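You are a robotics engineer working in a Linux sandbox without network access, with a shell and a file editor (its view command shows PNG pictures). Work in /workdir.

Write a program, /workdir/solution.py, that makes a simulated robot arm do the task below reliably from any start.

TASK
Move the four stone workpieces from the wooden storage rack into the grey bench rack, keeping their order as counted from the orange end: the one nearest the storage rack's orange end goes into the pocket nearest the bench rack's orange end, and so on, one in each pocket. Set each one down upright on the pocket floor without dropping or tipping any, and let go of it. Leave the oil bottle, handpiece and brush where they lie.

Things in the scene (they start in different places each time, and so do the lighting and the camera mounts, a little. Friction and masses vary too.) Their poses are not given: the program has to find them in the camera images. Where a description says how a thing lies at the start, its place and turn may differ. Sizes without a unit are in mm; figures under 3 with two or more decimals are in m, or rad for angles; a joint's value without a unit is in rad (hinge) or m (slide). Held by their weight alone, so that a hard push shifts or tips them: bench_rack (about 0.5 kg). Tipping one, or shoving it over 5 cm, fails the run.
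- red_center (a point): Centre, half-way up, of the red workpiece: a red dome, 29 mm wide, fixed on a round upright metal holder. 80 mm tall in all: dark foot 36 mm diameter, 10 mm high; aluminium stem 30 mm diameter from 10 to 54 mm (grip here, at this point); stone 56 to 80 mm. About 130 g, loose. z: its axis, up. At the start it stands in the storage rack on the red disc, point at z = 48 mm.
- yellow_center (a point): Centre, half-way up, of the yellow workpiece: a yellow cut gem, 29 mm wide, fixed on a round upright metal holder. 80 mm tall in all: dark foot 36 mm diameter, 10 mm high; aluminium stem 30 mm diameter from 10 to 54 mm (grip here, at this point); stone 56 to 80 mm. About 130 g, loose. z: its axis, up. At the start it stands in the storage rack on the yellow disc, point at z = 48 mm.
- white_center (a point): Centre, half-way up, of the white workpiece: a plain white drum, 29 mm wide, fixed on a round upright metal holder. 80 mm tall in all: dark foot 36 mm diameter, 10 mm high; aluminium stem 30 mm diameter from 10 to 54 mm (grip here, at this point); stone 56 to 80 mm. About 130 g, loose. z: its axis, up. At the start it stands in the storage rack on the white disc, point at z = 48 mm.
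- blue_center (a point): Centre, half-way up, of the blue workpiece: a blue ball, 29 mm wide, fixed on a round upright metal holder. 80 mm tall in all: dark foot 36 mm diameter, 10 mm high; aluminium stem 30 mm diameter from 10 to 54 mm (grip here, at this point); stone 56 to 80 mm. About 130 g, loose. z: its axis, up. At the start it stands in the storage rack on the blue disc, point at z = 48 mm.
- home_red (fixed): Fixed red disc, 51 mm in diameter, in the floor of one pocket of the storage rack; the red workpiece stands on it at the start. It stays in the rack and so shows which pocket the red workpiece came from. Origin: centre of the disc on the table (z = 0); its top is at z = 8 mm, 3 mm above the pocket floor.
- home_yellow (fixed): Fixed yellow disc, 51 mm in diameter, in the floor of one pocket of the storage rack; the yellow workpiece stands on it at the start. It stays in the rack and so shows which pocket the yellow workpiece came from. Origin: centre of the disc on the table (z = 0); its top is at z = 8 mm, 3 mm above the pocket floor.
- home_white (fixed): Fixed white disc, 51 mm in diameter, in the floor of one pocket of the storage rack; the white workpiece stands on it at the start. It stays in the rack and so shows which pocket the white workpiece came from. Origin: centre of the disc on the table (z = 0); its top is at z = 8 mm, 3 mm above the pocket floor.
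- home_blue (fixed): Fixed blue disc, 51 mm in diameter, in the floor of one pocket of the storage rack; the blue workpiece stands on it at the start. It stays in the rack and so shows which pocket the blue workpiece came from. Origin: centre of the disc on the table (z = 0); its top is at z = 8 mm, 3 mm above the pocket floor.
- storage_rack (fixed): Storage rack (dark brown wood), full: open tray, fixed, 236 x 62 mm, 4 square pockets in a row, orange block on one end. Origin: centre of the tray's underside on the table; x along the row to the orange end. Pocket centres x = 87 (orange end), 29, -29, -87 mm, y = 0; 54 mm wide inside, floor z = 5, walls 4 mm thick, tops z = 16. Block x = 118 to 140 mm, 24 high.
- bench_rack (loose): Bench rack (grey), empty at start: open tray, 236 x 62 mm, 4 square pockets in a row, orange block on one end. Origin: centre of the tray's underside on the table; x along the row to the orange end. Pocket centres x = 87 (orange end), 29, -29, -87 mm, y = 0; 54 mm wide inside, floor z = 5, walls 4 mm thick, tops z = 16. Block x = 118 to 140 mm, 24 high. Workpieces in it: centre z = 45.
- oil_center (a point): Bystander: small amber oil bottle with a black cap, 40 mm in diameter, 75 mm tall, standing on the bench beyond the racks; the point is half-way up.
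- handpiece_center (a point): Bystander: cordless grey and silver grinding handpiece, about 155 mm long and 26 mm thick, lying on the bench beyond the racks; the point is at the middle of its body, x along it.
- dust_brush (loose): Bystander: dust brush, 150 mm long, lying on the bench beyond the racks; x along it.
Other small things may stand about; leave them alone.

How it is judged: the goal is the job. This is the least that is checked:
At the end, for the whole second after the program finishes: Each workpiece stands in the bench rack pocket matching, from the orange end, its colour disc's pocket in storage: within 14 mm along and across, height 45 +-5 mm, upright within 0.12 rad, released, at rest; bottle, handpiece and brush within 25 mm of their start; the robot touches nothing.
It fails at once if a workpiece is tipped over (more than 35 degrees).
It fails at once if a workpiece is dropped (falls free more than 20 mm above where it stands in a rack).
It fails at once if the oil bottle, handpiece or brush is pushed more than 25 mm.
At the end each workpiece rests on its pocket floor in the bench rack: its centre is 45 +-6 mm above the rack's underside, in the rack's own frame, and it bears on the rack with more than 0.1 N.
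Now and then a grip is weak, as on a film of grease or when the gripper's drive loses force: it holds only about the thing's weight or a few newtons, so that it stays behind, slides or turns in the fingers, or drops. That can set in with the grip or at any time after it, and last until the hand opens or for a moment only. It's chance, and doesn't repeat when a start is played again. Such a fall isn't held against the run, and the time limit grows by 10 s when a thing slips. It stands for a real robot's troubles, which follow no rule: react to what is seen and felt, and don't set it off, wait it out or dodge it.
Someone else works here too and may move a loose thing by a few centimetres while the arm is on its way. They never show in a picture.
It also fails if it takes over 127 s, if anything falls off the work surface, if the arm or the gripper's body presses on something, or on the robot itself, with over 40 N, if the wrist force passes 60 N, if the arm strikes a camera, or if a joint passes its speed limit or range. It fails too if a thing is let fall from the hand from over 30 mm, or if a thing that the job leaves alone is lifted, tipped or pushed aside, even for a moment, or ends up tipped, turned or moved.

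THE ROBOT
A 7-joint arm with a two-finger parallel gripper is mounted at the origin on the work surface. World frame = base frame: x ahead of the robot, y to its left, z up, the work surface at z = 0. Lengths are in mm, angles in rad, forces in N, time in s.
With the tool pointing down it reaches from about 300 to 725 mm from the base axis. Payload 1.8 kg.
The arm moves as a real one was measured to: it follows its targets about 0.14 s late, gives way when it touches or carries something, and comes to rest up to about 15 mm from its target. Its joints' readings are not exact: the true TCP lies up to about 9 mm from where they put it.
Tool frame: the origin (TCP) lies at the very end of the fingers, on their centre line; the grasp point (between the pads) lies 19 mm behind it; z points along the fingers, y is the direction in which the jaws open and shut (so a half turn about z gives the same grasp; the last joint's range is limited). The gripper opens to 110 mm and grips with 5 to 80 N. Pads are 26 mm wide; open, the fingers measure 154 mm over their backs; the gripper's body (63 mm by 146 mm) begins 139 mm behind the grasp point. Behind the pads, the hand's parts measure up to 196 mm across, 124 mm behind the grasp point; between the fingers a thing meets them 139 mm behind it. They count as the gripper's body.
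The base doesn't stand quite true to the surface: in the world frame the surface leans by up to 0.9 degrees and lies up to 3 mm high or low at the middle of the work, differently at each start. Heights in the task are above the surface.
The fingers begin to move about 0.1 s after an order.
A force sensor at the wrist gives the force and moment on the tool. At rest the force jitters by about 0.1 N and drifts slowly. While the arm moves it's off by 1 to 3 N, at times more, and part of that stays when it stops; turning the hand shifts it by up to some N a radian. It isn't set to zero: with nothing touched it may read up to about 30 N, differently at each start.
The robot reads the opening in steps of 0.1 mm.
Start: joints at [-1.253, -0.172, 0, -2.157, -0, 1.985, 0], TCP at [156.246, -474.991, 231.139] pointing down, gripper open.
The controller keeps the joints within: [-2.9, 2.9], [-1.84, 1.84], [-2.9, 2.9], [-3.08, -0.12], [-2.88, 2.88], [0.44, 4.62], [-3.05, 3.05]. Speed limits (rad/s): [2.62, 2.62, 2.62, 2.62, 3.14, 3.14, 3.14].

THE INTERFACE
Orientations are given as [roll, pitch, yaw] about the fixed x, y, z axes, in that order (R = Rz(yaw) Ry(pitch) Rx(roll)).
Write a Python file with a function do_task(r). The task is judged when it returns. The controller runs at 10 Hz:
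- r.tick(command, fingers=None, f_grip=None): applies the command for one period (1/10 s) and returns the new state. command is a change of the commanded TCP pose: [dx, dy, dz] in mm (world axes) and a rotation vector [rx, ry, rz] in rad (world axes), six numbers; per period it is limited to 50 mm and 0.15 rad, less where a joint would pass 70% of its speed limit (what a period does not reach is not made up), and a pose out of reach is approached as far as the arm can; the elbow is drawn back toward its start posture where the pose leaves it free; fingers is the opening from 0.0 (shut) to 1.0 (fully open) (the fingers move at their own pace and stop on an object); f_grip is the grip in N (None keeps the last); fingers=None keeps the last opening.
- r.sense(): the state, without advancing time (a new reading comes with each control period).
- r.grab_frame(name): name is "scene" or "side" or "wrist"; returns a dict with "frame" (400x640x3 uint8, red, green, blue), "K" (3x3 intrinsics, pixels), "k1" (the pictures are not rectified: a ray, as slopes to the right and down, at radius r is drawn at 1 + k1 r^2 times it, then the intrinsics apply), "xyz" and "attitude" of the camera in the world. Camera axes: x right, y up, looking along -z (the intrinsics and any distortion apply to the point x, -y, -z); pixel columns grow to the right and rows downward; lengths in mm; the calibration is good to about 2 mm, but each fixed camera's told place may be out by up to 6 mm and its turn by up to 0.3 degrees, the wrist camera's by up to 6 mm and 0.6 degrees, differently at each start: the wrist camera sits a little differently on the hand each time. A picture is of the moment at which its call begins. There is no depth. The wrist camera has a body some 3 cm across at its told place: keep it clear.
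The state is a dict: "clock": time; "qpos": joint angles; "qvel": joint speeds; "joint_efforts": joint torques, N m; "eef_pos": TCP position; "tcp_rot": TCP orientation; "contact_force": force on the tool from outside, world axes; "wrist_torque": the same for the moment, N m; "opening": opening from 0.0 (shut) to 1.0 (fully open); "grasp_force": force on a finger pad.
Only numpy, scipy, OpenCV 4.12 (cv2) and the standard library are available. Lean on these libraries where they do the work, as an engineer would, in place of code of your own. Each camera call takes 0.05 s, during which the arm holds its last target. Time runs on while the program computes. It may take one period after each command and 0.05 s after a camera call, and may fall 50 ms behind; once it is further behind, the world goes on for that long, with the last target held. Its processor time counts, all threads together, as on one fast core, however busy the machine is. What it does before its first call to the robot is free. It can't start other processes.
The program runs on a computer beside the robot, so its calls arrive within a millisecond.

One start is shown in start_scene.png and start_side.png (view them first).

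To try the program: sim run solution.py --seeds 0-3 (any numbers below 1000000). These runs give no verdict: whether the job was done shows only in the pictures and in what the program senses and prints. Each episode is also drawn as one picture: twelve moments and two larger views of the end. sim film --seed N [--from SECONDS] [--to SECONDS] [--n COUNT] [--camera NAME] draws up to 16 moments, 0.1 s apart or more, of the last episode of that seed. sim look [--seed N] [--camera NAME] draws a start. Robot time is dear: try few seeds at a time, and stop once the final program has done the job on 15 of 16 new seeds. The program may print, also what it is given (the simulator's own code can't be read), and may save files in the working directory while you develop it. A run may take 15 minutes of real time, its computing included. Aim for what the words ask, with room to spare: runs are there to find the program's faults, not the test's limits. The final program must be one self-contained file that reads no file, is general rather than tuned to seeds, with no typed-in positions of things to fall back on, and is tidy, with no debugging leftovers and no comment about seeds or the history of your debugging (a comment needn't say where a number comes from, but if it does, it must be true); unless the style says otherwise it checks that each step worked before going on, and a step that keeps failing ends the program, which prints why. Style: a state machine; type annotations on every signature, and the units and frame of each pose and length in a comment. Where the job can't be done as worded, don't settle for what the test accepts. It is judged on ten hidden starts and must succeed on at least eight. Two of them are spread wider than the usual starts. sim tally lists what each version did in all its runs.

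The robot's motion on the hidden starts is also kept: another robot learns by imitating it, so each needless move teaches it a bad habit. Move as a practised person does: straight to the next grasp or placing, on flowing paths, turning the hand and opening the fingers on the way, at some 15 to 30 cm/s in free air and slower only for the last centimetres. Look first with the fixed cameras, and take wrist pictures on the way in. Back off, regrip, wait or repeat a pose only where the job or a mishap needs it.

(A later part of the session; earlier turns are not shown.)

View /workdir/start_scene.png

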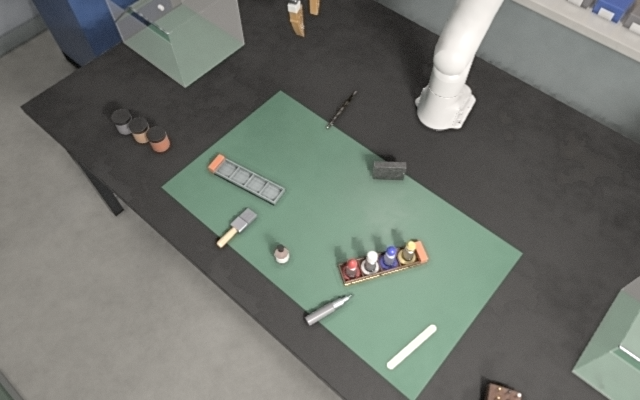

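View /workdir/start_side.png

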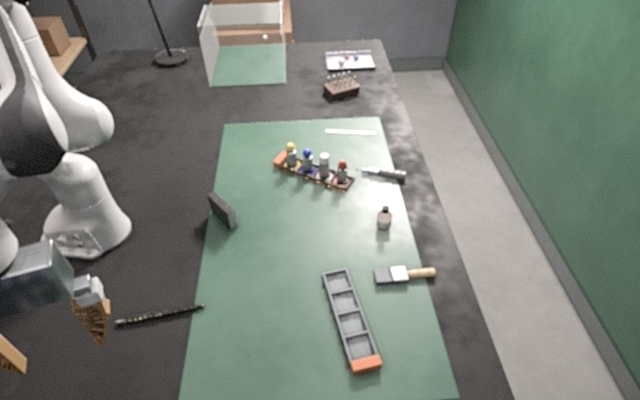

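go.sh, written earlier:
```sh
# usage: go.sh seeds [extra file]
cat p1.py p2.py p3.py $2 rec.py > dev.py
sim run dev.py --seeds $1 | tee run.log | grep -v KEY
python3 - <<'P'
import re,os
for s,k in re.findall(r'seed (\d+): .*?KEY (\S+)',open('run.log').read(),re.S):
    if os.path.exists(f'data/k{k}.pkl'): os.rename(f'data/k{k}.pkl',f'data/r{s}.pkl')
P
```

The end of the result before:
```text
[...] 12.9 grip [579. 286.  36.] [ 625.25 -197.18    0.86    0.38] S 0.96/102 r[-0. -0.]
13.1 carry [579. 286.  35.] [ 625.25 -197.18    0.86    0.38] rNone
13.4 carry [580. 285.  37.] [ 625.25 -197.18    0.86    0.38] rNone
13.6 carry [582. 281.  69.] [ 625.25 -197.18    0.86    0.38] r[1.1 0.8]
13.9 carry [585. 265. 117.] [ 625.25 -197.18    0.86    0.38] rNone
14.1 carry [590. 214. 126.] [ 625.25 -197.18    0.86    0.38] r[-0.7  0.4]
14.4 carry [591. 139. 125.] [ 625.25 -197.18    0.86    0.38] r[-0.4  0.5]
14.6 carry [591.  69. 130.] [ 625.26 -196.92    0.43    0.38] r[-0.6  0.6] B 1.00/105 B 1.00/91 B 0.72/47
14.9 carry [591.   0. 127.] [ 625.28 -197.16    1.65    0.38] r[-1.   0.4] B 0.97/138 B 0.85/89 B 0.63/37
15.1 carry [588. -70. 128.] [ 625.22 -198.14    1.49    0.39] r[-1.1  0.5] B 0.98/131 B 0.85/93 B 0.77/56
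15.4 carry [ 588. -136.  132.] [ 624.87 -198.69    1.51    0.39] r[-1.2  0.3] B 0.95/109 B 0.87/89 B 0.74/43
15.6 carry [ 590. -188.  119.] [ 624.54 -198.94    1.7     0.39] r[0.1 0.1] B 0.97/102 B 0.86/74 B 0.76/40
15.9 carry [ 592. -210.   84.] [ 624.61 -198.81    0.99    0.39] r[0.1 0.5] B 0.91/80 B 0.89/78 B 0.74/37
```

```bash
cd /workdir && cat p1.py
```

```bash
cd /workdir && cat p2.py
```

```bash
cd /workdir && sed -n 1,330p p3.py
```

```bash
cd /workdir && sed -n '331,$p' p3.py; cat go.sh rec.py t5.py t6.py; ls data
```

```text
"""Move four stone workpieces from the storage rack to the bench rack, keeping their order.

The scene camera finds the racks and the order of the stones. The wrist camera, calibrated on the
fingertips, follows racks and stones while the arm moves. The wrist force tells when a piece is down.

The states run SURVEY, then CHOOSE, REACH, GRIP, CARRY, SET_DOWN and RELEASE for each piece, then
WITHDRAW. Each checks its own result and otherwise hands over to a state that puts things right.

Units are mm, rad, N and s. Points are in the world (base) frame unless a comment says otherwise.
A rack pose is [x, y, z, yaw] of the rack's origin. A hand pose is [x, y, z, yaw, pitch] of the TCP,
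where pitch leans the hand from straight down about the axis along which the jaws open.
"""
from dataclasses import dataclass, field
from enum import Enum, auto
from typing import Any, Callable, Iterator, Optional, Sequence

import cv2
import numpy as np
from scipy.optimize import differential_evolution, linear_sum_assignment
from scipy.spatial import KDTree
from scipy.spatial.transform import Rotation

Array = np.ndarray
UP = np.array([0.0, 0.0, 1.0])

# Racks: mm, rack frame.
POCKET_X = (87.0, 29.0, -29.0, -87.0)
POCKET_HALF, DISC_RADIUS = 27.0, 25.5
RACK_HALF_WIDTH = 31.0
BLOCK_X = (118.0, 140.0)
FLOOR_Z, DISC_Z, WALL_Z, BLOCK_Z = 5.0, 8.0, 16.0, 24.0

# Workpieces: mm, heights above the underside of the foot.
FOOT_RADIUS, STEM_WIDTH = 18.0, 30.0
GRIP_Z, STONE_Z, PIECE_HEIGHT = 40.0, 68.0, 80.0
STONE_PROFILES = {  # (height, radius) of rings on the stone's surface
    "red": ((56, 12.5), (64, 12.4), (68, 12.0), (72, 11.0), (76, 7.6), (80, 2.8)),
    "yellow": ((56, 10.0), (64, 13.8), (68, 14.0), (80, 8.3)),
    "white": ((56, 14.6), (76, 13.6), (80, 12.5)),
    "blue": ((56, 10.0), (60, 13.2), (66, 13.6), (70, 12.7), (76, 8.3), (80, 3.4)),
}
STONE_CUES = {  # red, green, blue weights of a signal that is higher on the stone than around it
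    "red": (1.0, -1.0, 0.0),
    "yellow": (0.3, 0.8, -1.0),
    "white": (0.0, 0.0, 0.8),
    "blue": (-0.5, -0.5, 1.0),
}

MAT_COLOUR = np.array([124.0, 158.0, 135.0])  # red, green, blue to which pictures are balanced

# Hand: mm, tool frame.
FULL_OPENING, WORK_OPENING = 110.0, 60.0
CLEAR_OPENING = 38.0  # beyond this the pads have let go of a stem
PAD_HALF_WIDTH, PAD_DEPTH = 13.0, 19.0
TOOL_LENGTH = 348.0  # from the wrist to the TCP
WRIST_REACH = (350.0, 740.0)  # mm from the base axis


# ---------------------------------------------------------------- geometry and cameras

def grid(*axes: Sequence[float]) -> Array:
    """Every combination of the values on the axes, one per row."""
    return np.stack(np.meshgrid(*axes, indexing="ij"), -1).reshape(-1, len(axes)).astype(float)


def span(half: float, step: float) -> Array:
    """Evenly spaced values from -half to half, zero among them."""
    count = round(half / step)
    return np.arange(-count, count + 1) * step


def heading(yaw: Any) -> Array:
    """Level unit vectors at the given yaws (rad)."""
    return np.stack([np.cos(yaw), np.sin(yaw), np.zeros_like(yaw)], -1)


def from_rack(pose: Array, points: Any) -> Array:
    """Rack-frame points (mm) in the world; poses and points broadcast against each other."""
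    x, y, z = np.moveaxis(np.asarray(points, float), -1, 0)
    cos, sin = np.cos(pose[..., 3]), np.sin(pose[..., 3])
    return np.stack([pose[..., 0] + cos * x - sin * y, pose[..., 1] + sin * x + cos * y, pose[..., 2] + z], -1)


def to_rack(pose: Array, point: Array) -> Array:
    """A world point (mm) in the rack frame."""
    return Rotation.from_euler("z", -pose[3]).apply(point - pose[:3])


@dataclass
class Hand:
    """Where the robot reads its hand to be."""
    tcp: Array      # mm, world
    axes: Array     # tool axes as columns, world
    opening: float  # mm between the pads

    @staticmethod
    def of(state: dict) -> "Hand":
        return Hand(np.array(state["eef_pos"], float), Rotation.from_euler("xyz", state["tcp_rot"]).as_matrix(),
                    state["opening"] * FULL_OPENING)

    def to_tool(self, points: Array) -> Array:
        """World points (mm) in the tool frame."""
        return (points - self.tcp) @ self.axes

    def to_world(self, points: Array) -> Array:
        """Tool-frame points (mm) in the world."""
        return points @ self.axes.T + self.tcp


class View:
    """One picture with the camera's geometry at the moment it was taken."""

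    def __init__(self, shot: dict, hand: Optional[Hand] = None, mount_error: Optional[Array] = None) -> None:
        """hand and mount_error (mm, tool frame) are given for the wrist camera only."""
        self.image = shot["frame"]
        intrinsics = np.asarray(shot["K"], float)
        self.focal, self.centre, self.k1 = np.diag(intrinsics)[:2], intrinsics[:2, 2], shot["k1"]  # pixels
        self.axes = Rotation.from_euler("xyz", shot["attitude"]).as_matrix() * [1, -1, -1]  # right, down, ahead
        self.origin = np.array(shot["xyz"], float)  # mm, world
        self.hand = hand
        if hand is not None:
            self.origin += hand.axes @ mount_error

    def project(self, points: Array) -> Array:
        """Pixels (column, row) of world points."""
        local = (points - self.origin) @ self.axes
        slope = np.clip(local[..., :2] / np.maximum(local[..., 2:], 1.0), -1.5, 1.5)
        return slope * (1 + self.k1 * (slope[..., :1] ** 2 + slope[..., 1:] ** 2)) * self.focal + self.centre

    def sees(self, points: Array, feet: Sequence[Array] = ()) -> Array:
        """Which world points are in the picture, hidden neither by the hand nor by pieces standing on feet."""
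        column, row = np.moveaxis(self.project(points), -1, 0)
        rows, columns = self.image.shape[:2]
        seen = (column > 4) & (column < columns - 5) & (row > 4) & (row < rows - 5)
        if self.hand is not None:
            eye, local = self.hand.to_tool(self.origin), self.hand.to_tool(points)  # mm, tool frame
            for x in span(PAD_HALF_WIDTH, PAD_HALF_WIDTH / 2):  # where the sight lines cross slices of the hand
                share = (eye[0] - x) / np.maximum(eye[0] - local[..., 0], 1.0)
                outside = np.abs(eye[1] + share * (local[..., 1] - eye[1])) - self.hand.opening / 2  # mm from pad
                behind = -eye[2] - share * (local[..., 2] - eye[2])  # mm from the fingertip
                finger = (behind > -5) & (outside > 0) & (outside < 5 + 0.45 * behind)
                seen &= ~((share < 1) & (finger | (behind > 110)))
        for foot in feet:
            for height in np.linspace(0, PIECE_HEIGHT, 5):
                share = (foot[2] + height - points[..., 2:]) / (self.origin[2] - points[..., 2:])
                miss = points + np.maximum(share, 0) * (self.origin - points) - foot
                seen &= np.hypot(miss[..., 0], miss[..., 1]) > FOOT_RADIUS + 1
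        return seen

    def colour_maps(self) -> dict[str, Array]:
        """For each colour class, how much (0 to 1) each pixel's neighbourhood belongs to it."""
        mat = cv2.inRange(cv2.cvtColor(self.image, cv2.COLOR_RGB2HSV), (40, 30, 60), (95, 255, 255)) > 0
        gains = MAT_COLOUR / np.median(self.image[mat][::7], axis=0) if mat.mean() > 0.05 else np.ones(3)
        if self.hand is not None:  # the wrist camera's exposure is left as it is
            gains /= gains.mean()
        hue, saturation, value = cv2.split(cv2.cvtColor(cv2.transform(self.image, np.diag(gains)), cv2.COLOR_RGB2HSV))
        masks = {
            "orange": (hue >= 6) & (hue <= 19) & (saturation > 50) & (value > 140),
            "red": ((hue <= 5) | (hue >= 172)) & (saturation > 70) & (value > 110),
            "yellow": (hue >= 19) & (hue <= 36) & (saturation > 45) & (value > 140),
            "blue": (hue >= 105) & (hue <= 132) & (saturation > 55),
            "white": (saturation < 35) & (value > 170),
            "mat": (hue > 50) & (hue < 90) & (saturation >= 20),
            "grey": (saturation < 24) & (value > 120),
        }
        return {name: cv2.blur(mask.astype(np.float32), (3, 3)) for name, mask in masks.items()}

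    def cover(self, colour_map: Array, points: Array, feet: Sequence[Array] = ()) -> Array:
        """Mean of a colour map over each row of world points; a hidden point counts as a weak maybe."""
        pixels = np.rint(self.project(points)).astype(int)
        rows, columns = colour_map.shape[-2:]
        values = colour_map[..., np.clip(pixels[..., 1], 0, rows - 1), np.clip(pixels[..., 0], 0, columns - 1)]
        return np.where(self.sees(points, feet), values, 0.4).mean(-1)


# ---------------------------------------------------------------- finding things by colour

# Sample points on and around a rack: mm, rack frame.
ON_BLOCK = grid([123, 135], [-24, -8, 8, 24], [BLOCK_Z - 2])
AROUND_BLOCK = np.vstack([grid([150], [-18, 18], [BLOCK_Z - 2]), grid([129], [-42, 42], [BLOCK_Z - 2])])
ON_TRAY = grid(np.linspace(-110, 108, 7), [-20, 20], [12])
AROUND_TRAY = np.vstack([grid(np.linspace(-110, 108, 5), [-41, 41], [12]), grid([-128], [-18, 18], [12])])
STONES = grid(POCKET_X, [0], [DISC_Z + STONE_Z])
ON_STONE = grid([-6, 6], [-6, 6], [0])  # mm from its centre


def block_score(view: View, maps: dict[str, Array], poses: Array) -> Array:
    """How well (up to 1) each rack pose explains an orange block."""
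    on, around = (view.cover(maps["orange"], from_rack(poses[:, None], p)) for p in (ON_BLOCK, AROUND_BLOCK))
    return on - around


def bench_score(view: View, maps: dict[str, Array], poses: Array) -> Array:
    """How well (up to 1) each rack pose explains a grey tray with an orange block."""
    on, around = (view.cover(maps["grey"], from_rack(poses[:, None], p)) for p in (ON_TRAY, AROUND_TRAY))
    return (block_score(view, maps, poses) + 2 * on - around) / 3


def stone_scores(view: View, maps: dict[str, Array], poses: Array) -> Array:
    """Evidence (0 to 1) for each stone in each pocket of the storage rack: [colour, pose, pocket]."""
    points = from_rack(poses[:, None, None], STONES[:, None] + ON_STONE)
    return view.cover(np.array([maps[colour] for colour in STONE_PROFILES]), points)


def storage_score(view: View, maps: dict[str, Array], poses: Array) -> Array:
    """How well (up to 1) each rack pose explains four stones in a row with an orange block."""
    return (block_score(view, maps, poses) + stone_scores(view, maps, poses).max(-1).sum(0)) / 5


def poses_at_patches(view: View, colour_map: Array, marks: Array) -> Array:
    """Rack poses that put one of the marks (mm, rack frame, all equally high) on a small patch of a colour."""
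    spots = grid(np.arange(0, 950, 10), np.arange(-800, 800, 10), marks[:1, 2])  # mm, world: all within reach
    spots = spots[view.cover(colour_map, spots[:, None]) > 0.6]
    ring = 36 * heading(np.arange(8) * np.pi / 4)  # mm; a patch that fills this ring is too big
    spots = spots[view.cover(colour_map, spots[:, None] + ring) < 0.3] * [1, 1, 0]
    return np.vstack([np.c_[spots - x * heading(yaw), np.full(len(spots), yaw)]
                      for x in marks[:, 0] for yaw in np.arange(60) * np.pi / 30])


def find_racks(view: View) -> Optional[tuple[Array, Array, dict[str, int]]]:
    """Rack poses of the full storage rack and the empty bench rack, and the pocket of each colour."""
    maps = view.colour_maps()
    found = []
    for score, colour, marks in ((storage_score, "blue", STONES), (bench_score, "orange", ON_BLOCK.mean(0)[None])):
        poses = poses_at_patches(view, maps[colour], marks)
        if len(poses) == 0:
            return None
        pose = poses[score(view, maps, poses).argmax()]
        for step in (3.0, 1.0):  # mm
            poses = pose + step * grid(span(3, 1), span(3, 1), [0], span(0.03, 0.01))
            scores = score(view, maps, poses)
            pose = poses[scores > scores.max() - 0.01].mean(0)
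        if scores.max() < 0.52:
            return None
        either_way = np.array([pose, pose + [0, 0, 0, np.pi]])
        found.append(either_way[block_score(view, maps, either_way).argmax()])
    pockets = linear_sum_assignment(-stone_scores(view, maps, found[0][None])[:, 0])[1]
    return found[0], found[1], dict(zip(STONE_PROFILES, pockets.tolist()))


# ---------------------------------------------------------------- measuring things by their outlines

@dataclass
class Fit:
    change: Array   # to be added to the parameters, in their units
    support: float  # share of the outline at which an edge was found
    spread: Array   # standard deviation of each parameter


def fit_outline(image: Array, outline: Callable[[Array], Array], normals: Array, cues: Array,
                trials: Array, prior: Sequence[float]) -> Fit:
    """Change a model's parameters so that its outline lies on edges in the image.

    outline maps a change of the parameters to pixels. At each of them the colour signal with the
    weights in cues falls along the unit normal. The best of the trial changes is refined by least
    squares; prior is the standard deviation expected of each parameter.
    """
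    count = trials.shape[1]
    pixels, tangents = outline(np.zeros(count)), normals[:, ::-1] * [3, -3]  # 3 pixels per step along an edge
    jacobian = np.stack([(outline(1e-3 * nudge) - pixels) / 1e-3 for nudge in np.eye(count)], -1)
    slopes, slides = (np.einsum("ni,nip->np", axis, jacobian) for axis in (normals, tangents / 9))
    across, along = (np.rint(np.float32(trials) @ np.float32(rates.T)).astype(np.int32) for rates in (slopes, slides))

    # Edge strength (levels per pixel) in a patch around each point: [point, step along, step across].
    steps, rows = span(np.abs(across).max() + 8, 1), span(np.abs(along).max(), 1)
    lines = (pixels[:, None] + rows[:, None] * tangents[:, None]).reshape(-1, 2)
    maps = np.float32(lines.T[..., None]) + np.float32(normals.repeat(len(rows), 0).T[..., None]) * np.float32(steps)
    patches = cv2.remap(image, *maps, cv2.INTER_LINEAR, borderMode=cv2.BORDER_REPLICATE)
    signal = (np.float32(patches).reshape(len(pixels), -1, 3) @ np.float32(cues[..., None])).reshape(-1, len(steps))
    edges = cv2.filter2D(signal, -1, np.array([[0.5, 0, -0.5]]))
    votes = cv2.GaussianBlur(np.tanh(np.maximum(edges - 2, 0) / 8), (5, 1), 0.9)
    index = np.arange(len(pixels))
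    middles = np.int32((index * len(rows) + len(rows) // 2) * len(steps) + len(steps) // 2)
    winner = votes.take(middles + along * len(steps) + across).sum(1).argmax()

    change, edges = trials[winner], edges[index * len(rows) + len(rows) // 2 + along[winner]]
    before, after = np.roll(edges, 1, 1), np.roll(edges, -1, 1)
    peaks = np.minimum(edges, 20) * (edges >= before) * (edges >= after)
    places = steps + np.clip(0.5 * (after - before) / np.maximum(2 * edges - before - after, 1e-3), -0.5, 0.5)
    for tolerance in (2.0, 1.5, 1.0, 1.0):  # pixels
        misfits = places - (slopes @ change)[:, None]
        closeness = np.exp(-0.5 * (misfits / tolerance) ** 2)
        best = index, (peaks * closeness).argmax(1)
        strong = peaks[best] > 4
        weights = strong * closeness[best]
        covariance = np.linalg.inv((slopes.T * weights) @ slopes + np.diag(np.asarray(prior, float) ** -2))
        change = covariance @ (slopes.T @ (weights * places[best]))
    return Fit(change, float(np.mean(strong & (np.abs(misfits[best]) < 1.3))), np.sqrt(np.diag(covariance)))


def straight_edge(start: tuple, end: tuple, outward: tuple, cue: tuple) -> list:
    """Edge samples 6 mm apart, each [point (mm), direction, outward direction, colour cue]."""
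    length = np.linalg.norm(np.subtract(end, start))
    return [[point, np.subtract(end, start) / length, outward, cue]
            for point in np.linspace(start, end, round(length / 6) + 1)[1:-1]]


def edge_normals(pixels: Array, along: Array, outward: Array) -> Array:
    """Unit image normals of edges, from pixels on them, further along them and to their outer side."""
    normals = (along - pixels)[:, ::-1] * [1, -1]
    normals *= np.where((normals * (outward - pixels)).sum(1, keepdims=True) < 0, -1, 1)
    return normals / np.linalg.norm(normals, axis=1, keepdims=True)


def rack_edges(discs: dict[str, int]) -> Array:
    """Edge samples (rack frame) of the pockets' rims, the block's top, and the discs or else the plain end.

    discs gives the pocket of each coloured disc; the bench rack has none.
    """
    light, orange, grey = (0.5, 0.3, 0.2), (1.0, 0.0, -0.3), (1.0, -0.3, 0.3)
    edges, tail = [], -BLOCK_X[0]
    for side in (-1, 1):
        rim, flank, end = side * POCKET_HALF, side * RACK_HALF_WIDTH, BLOCK_X[side > 0]
        for x in POCKET_X:
            edges += straight_edge((x - rim, rim, WALL_Z), (x + rim, rim, WALL_Z), (0, -side, 0), light)
            edges += straight_edge((x + rim, -rim, WALL_Z), (x + rim, rim, WALL_Z), (-side, 0, 0), light)
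        edges += straight_edge((BLOCK_X[0], flank, BLOCK_Z), (BLOCK_X[1], flank, BLOCK_Z), (0, side, 0), orange)
        edges += straight_edge((end, -flank, BLOCK_Z), (end, flank, BLOCK_Z), (side, 0, 0), orange)
        if not discs:
            edges += straight_edge((tail, flank, WALL_Z), (tail + 30, flank, WALL_Z), (0, side, 0), grey)
            edges += straight_edge((tail, flank, WALL_Z), (tail, 0, WALL_Z), (-1, 0, 0), grey)
    for colour, pocket in discs.items():
        edges += [[DISC_RADIUS * outward + [POCKET_X[pocket], 0, DISC_Z], np.cross(UP, outward), outward,
                   STONE_CUES[colour]] for outward in heading(np.arange(24) * np.pi / 12)]
    return np.array(edges, float)


def measure_mount_error(view: View) -> Optional[Array]:
    """How far the wrist camera sits from its told place (mm, tool frame), going by the fingertips."""
    hand, tan, half = view.hand, (1.0, 0.0, -1.0), PAD_HALF_WIDTH
    edges = []  # mm, tool frame: each finger's tip, the far edge of its pad and the near edge of its back
    for side in (-1, 1):
        y = side * hand.opening / 2
        edges += straight_edge((-half, y, 0), (half, y, 0), (0, -side, 1), tan)
        edges += straight_edge((-half, y, 0), (-half, y, -36), (-1, -side, 0), tan)
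        edges += straight_edge((half, y + side * 1.5, 0), (half, y + side * 15.0, -36), (1, side, 0), tan)
    points, along, outward, cues = np.array(edges, float).swapaxes(0, 1)
    normals = edge_normals(*(view.project(hand.to_world(points + step)) for step in (0, along, outward)))
    fit = fit_outline(view.image, lambda error: view.project(hand.to_world(points - error)), normals, cues,
                      grid(span(10, 1), span(10, 1), span(8, 2)), [5, 5, 4])
    return fit.change if fit.support > 0.5 else None


@dataclass
class Sighting:
    pose: Array     # rack pose
    support: float  # share of the visible edges that were found
    weight: float   # edge samples found less those missed
    sharp: bool     # whether the edges found pin the pose down
    glimpse: bool   # whether too little of the rack was in view to tell its height and lean


# Changes of a rack pose to try, with two more columns for its lean: mm and rad.
FINE_TRIALS = grid(span(2, 1), span(2, 1), span(3, 3), span(0.01, 0.01), [0], [0])
NEAR_TRIALS = grid(span(20, 2.5), span(20, 2.5), span(14, 7), span(0.07, 0.035), [0], [0])
CLOSE_TRIALS = grid(span(8, 2), span(8, 2), span(8, 8), span(0.05, 0.025), [0], [0])
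FAR_TRIALS = grid(span(64, 4), span(64, 4), [0], span(0.3, 0.06), [0], [0])


def measure_rack(view: View, edges: Array, pose: Array, feet: Sequence[Array],
                 stages: Sequence[Array] = (NEAR_TRIALS, FINE_TRIALS)) -> Sighting:
    """Fit a rack to a wrist picture, starting from a rack pose; pieces standing on feet hide parts of it.

    The rack may lean a little about its point nearest the hand, so the pose is truest there.
    """
    pivot = np.array([np.clip(to_rack(pose, view.hand.tcp)[0], POCKET_X[-1], POCKET_X[0]), 0, 0])  # rack frame
    centred = np.r_[from_rack(pose, pivot), pose[3]]  # rack pose with its origin at the pivot
    overhead = np.linalg.norm(centred[:2] - view.hand.tcp[:2]) < 70  # mm
    for trials in stages:
        seen = view.sees(from_rack(centred, edges[:, 0] - pivot), feet)
        glimpse = seen.sum() < 36
        if seen.sum() < 12 or (glimpse and not overhead):
            return Sighting(pose, 0.0, 0.0, False, True)
        points, along, outward, cues = edges[seen].swapaxes(0, 1)
        points = points - pivot

        def outline(change: Array) -> Array:
            return view.project(from_rack(centred + change[:4], points + np.cross([*change[4:], 0], points)))

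        normals = edge_normals(*(view.project(from_rack(centred, points + step)) for step in (0, along, outward)))
        fit = fit_outline(view.image, outline, normals, cues, trials[trials[:, 2] == 0] if glimpse else trials,
                          [30, 30, 0.5, 0.03, 0.001, 0.001] if glimpse else [30, 30, 10, 0.2, 0.015, 0.015])
        centred = centred + fit.change[:4]
    return Sighting(np.r_[from_rack(centred, -pivot), centred[3]], fit.support,
                    (2 * fit.support - 1) * len(points), fit.spread[:3].max() < 2.5, glimpse)


def search_moved_rack(view: View, edges: Array, pose: Array, feet: Sequence[Array]) -> Sighting:
    """Find a rack some centimetres from a rack pose."""
    rough = measure_rack(view, edges[::2], pose, feet, [FAR_TRIALS]).pose
    return measure_rack(view, edges, rough, feet, [CLOSE_TRIALS, FINE_TRIALS])


def settle_pocket(view: View, edges: Array, sighting: Sighting, feet: Sequence[Array]) -> Sighting:
    """The pockets look alike, so move a sighting along by one pocket if that fits clearly better."""
    pocket = np.r_[(POCKET_X[0] - POCKET_X[1]) * heading(sighting.pose[3]), 0]
    rival = max((measure_rack(view, edges, sighting.pose + step, feet, [FINE_TRIALS]) for step in (pocket, -pocket)),
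                key=lambda other: other.weight)
    return rival if rival.weight > sighting.weight and rival.support > sighting.support + 0.1 else sighting


def fit_stone(view: View, colour: str, foot: Array, axis: Array, directions: Array, trials: Array) -> Optional[Array]:
    """By how much (mm) a piece must shift along the world directions for its stone to fit the picture.

    The piece starts with its foot at foot (mm, world) and along axis; trials are the shifts to try.
    """
    around = heading(np.arange(32) * np.pi / 16)
    surface = np.vstack([radius * around + height * UP for height, radius in STONE_PROFILES[colour]])
    surface = foot + Rotation.align_vectors(axis, UP)[0].apply(surface)  # mm, world
    shift = np.zeros(len(directions))
    for changes in (trials, np.zeros((1, len(directions)))):
        shifted = surface + shift @ directions
        rim = shifted[(view.project(shifted) @ around[:, :2].T).argmax(0)]
        seen = view.sees(rim)
        if seen.mean() < 0.5:
            return None
        fit = fit_outline(view.image, lambda change: view.project(rim[seen] + change @ directions),
                          around[seen, :2], np.array([STONE_CUES[colour]]), changes, [30] * len(directions))
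        shift += fit.change
    return shift if fit.support > 0.62 else None


# ---------------------------------------------------------------- finding a piece that was lost

def unit(vectors: Array) -> Array:
    return vectors / (np.linalg.norm(vectors, axis=-1, keepdims=True) + 1e-9)


def piece_likeness(view: View, colour: str, feet: Array, axes: Array) -> Array:
    """How well (up to 1) pieces with these feet (mm, world) and axes match the edges in a picture."""
    feet, axes = feet[:, None], axes[:, None]
    sight = unit(feet + GRIP_Z * axes - view.origin)
    side = unit(np.cross(axes, sight))
    angles = np.arange(16)[:, None] * np.pi / 8
    around = np.cos(angles) * side + np.sin(angles) * np.cross(side, sight)  # the first nine face the foot's end

    def silhouette(rings: Sequence[tuple], outward: Array) -> Array:
        heights, radii = np.array(rings, float).T
        lengthwise = (outward * axes).sum(-1, keepdims=True)
        ring = (heights * lengthwise + radii * np.sqrt(np.abs(1 - lengthwise ** 2))).argmax(-1, keepdims=True)
        return feet + heights[ring] * axes + radii[ring] * unit(outward - lengthwise * axes)

    def contrast(points: Array, outward: Array) -> Array:
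        inner, outer = (cv2.remap(view.image, np.float32(view.project(points + offset * outward)), None,
                                  cv2.INTER_LINEAR) for offset in (-2.2, 2.2))  # mm to either side
        return np.float32(inner) - outer

    stone = contrast(silhouette(STONE_PROFILES[colour], around), around) @ STONE_CUES[colour]
    foot = -contrast(silhouette(((0, FOOT_RADIUS), (10, FOOT_RADIUS)), around[:, :9]), around[:, :9]).mean(-1)
    spine = feet + np.linspace(16, 50, 5)[:, None] * axes  # mm, world
    stem = np.minimum(*(np.linalg.norm(contrast(spine + STEM_WIDTH / 2 * outward, outward), axis=-1)
                        for outward in (side, -side)))
    return sum(np.tanh(levels / 35).mean(1) for levels in (stone, foot, stem)) / 3


def stone_map(view: View, colour: str, disc: Array) -> Array:
    """A stone's colour map, without its disc (centre in mm, world) if that is seen to be bare."""
    colour_map, ring = view.colour_maps()[colour], heading(np.arange(16) * np.pi / 8)
    if view.cover(colour_map, disc + (FOOT_RADIUS - 2) * ring) > 0.8:
        cv2.fillConvexPoly(colour_map, np.int32(view.project(disc + (DISC_RADIUS + 6) * ring)), 0.0)
    return colour_map


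def stone_candidates(views: Sequence[View], maps: Sequence[Array], centre: Array) -> list[Array]:
    """World points (mm) over the surface around centre at which all colour maps show a stone-sized patch."""
    points = centre + grid(span(250, 6), span(250, 6), np.arange(14, 90, 10))  # mm, world
    for view, colour_map in zip(views, maps):
        points = points[view.cover(colour_map, points[:, None]) > 0.5]
    ring = heading(np.arange(10) * np.pi / 5)
    scores = sum(view.cover(colour_map, points[:, None] + 8 * ring)
                 - view.cover(colour_map, points[:, None] + 21 * ring) for view, colour_map in zip(views, maps))
    points, found = points[np.argsort(np.linalg.norm(points - centre, axis=1) / 400 - scores)], []
    while len(points) and len(found) < 4:
        found.append(points[0])
        points = points[np.linalg.norm(points[:, :2] - points[0, :2], axis=1) > 30]  # mm
    return found


def locate_piece(views: Sequence[View], colour: str, centre: Array, disc: Array) -> Optional[tuple[Array, Array]]:
    """Foot and axis of a piece that stands, leans or lies near the surface point centre.

    disc is the centre of the disc of the same colour. All in mm, world.
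    """
    maps = [stone_map(view, colour, disc) for view in views]

    def piece_at(trials: Array) -> tuple[Array, Array]:
        """Feet and axes from rows of the stone's centre (mm) and a level rotation vector (rad)."""
        axes = Rotation.from_rotvec(np.c_[trials[:, 3:], np.zeros(len(trials))]).apply(UP)
        return trials[:, :3] - STONE_Z * axes, axes

    def cost(trials: Array) -> Array:
        feet, axes = piece_at(trials.T)
        lowest = feet[:, 2] - FOOT_RADIUS * np.linalg.norm(axes[:, :2], axis=1) - centre[2]  # mm over the surface
        unsupported = np.abs(lowest - np.clip(lowest, -5, BLOCK_Z))
        return 0.02 * unsupported - np.mean([piece_likeness(view, colour, feet, axes) for view in views], axis=0)

    leeway = np.array([10, 10, 20, 1.8, 1.8])  # mm and rad
    fits = [differential_evolution(cost, np.c_[np.r_[stone, 0, 0] - leeway, np.r_[stone, 0, 0] + leeway], popsize=30,
                                   maxiter=45, tol=0.01, polish=False, vectorized=True, updating="deferred")
            for stone in stone_candidates(views, maps, centre)]
    best = min(fits, key=lambda fit: fit.fun, default=None)
    if best is None or best.fun > -0.62:
        return None
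    feet, axes = piece_at(best.x[None])
    return feet[0], axes[0]
```

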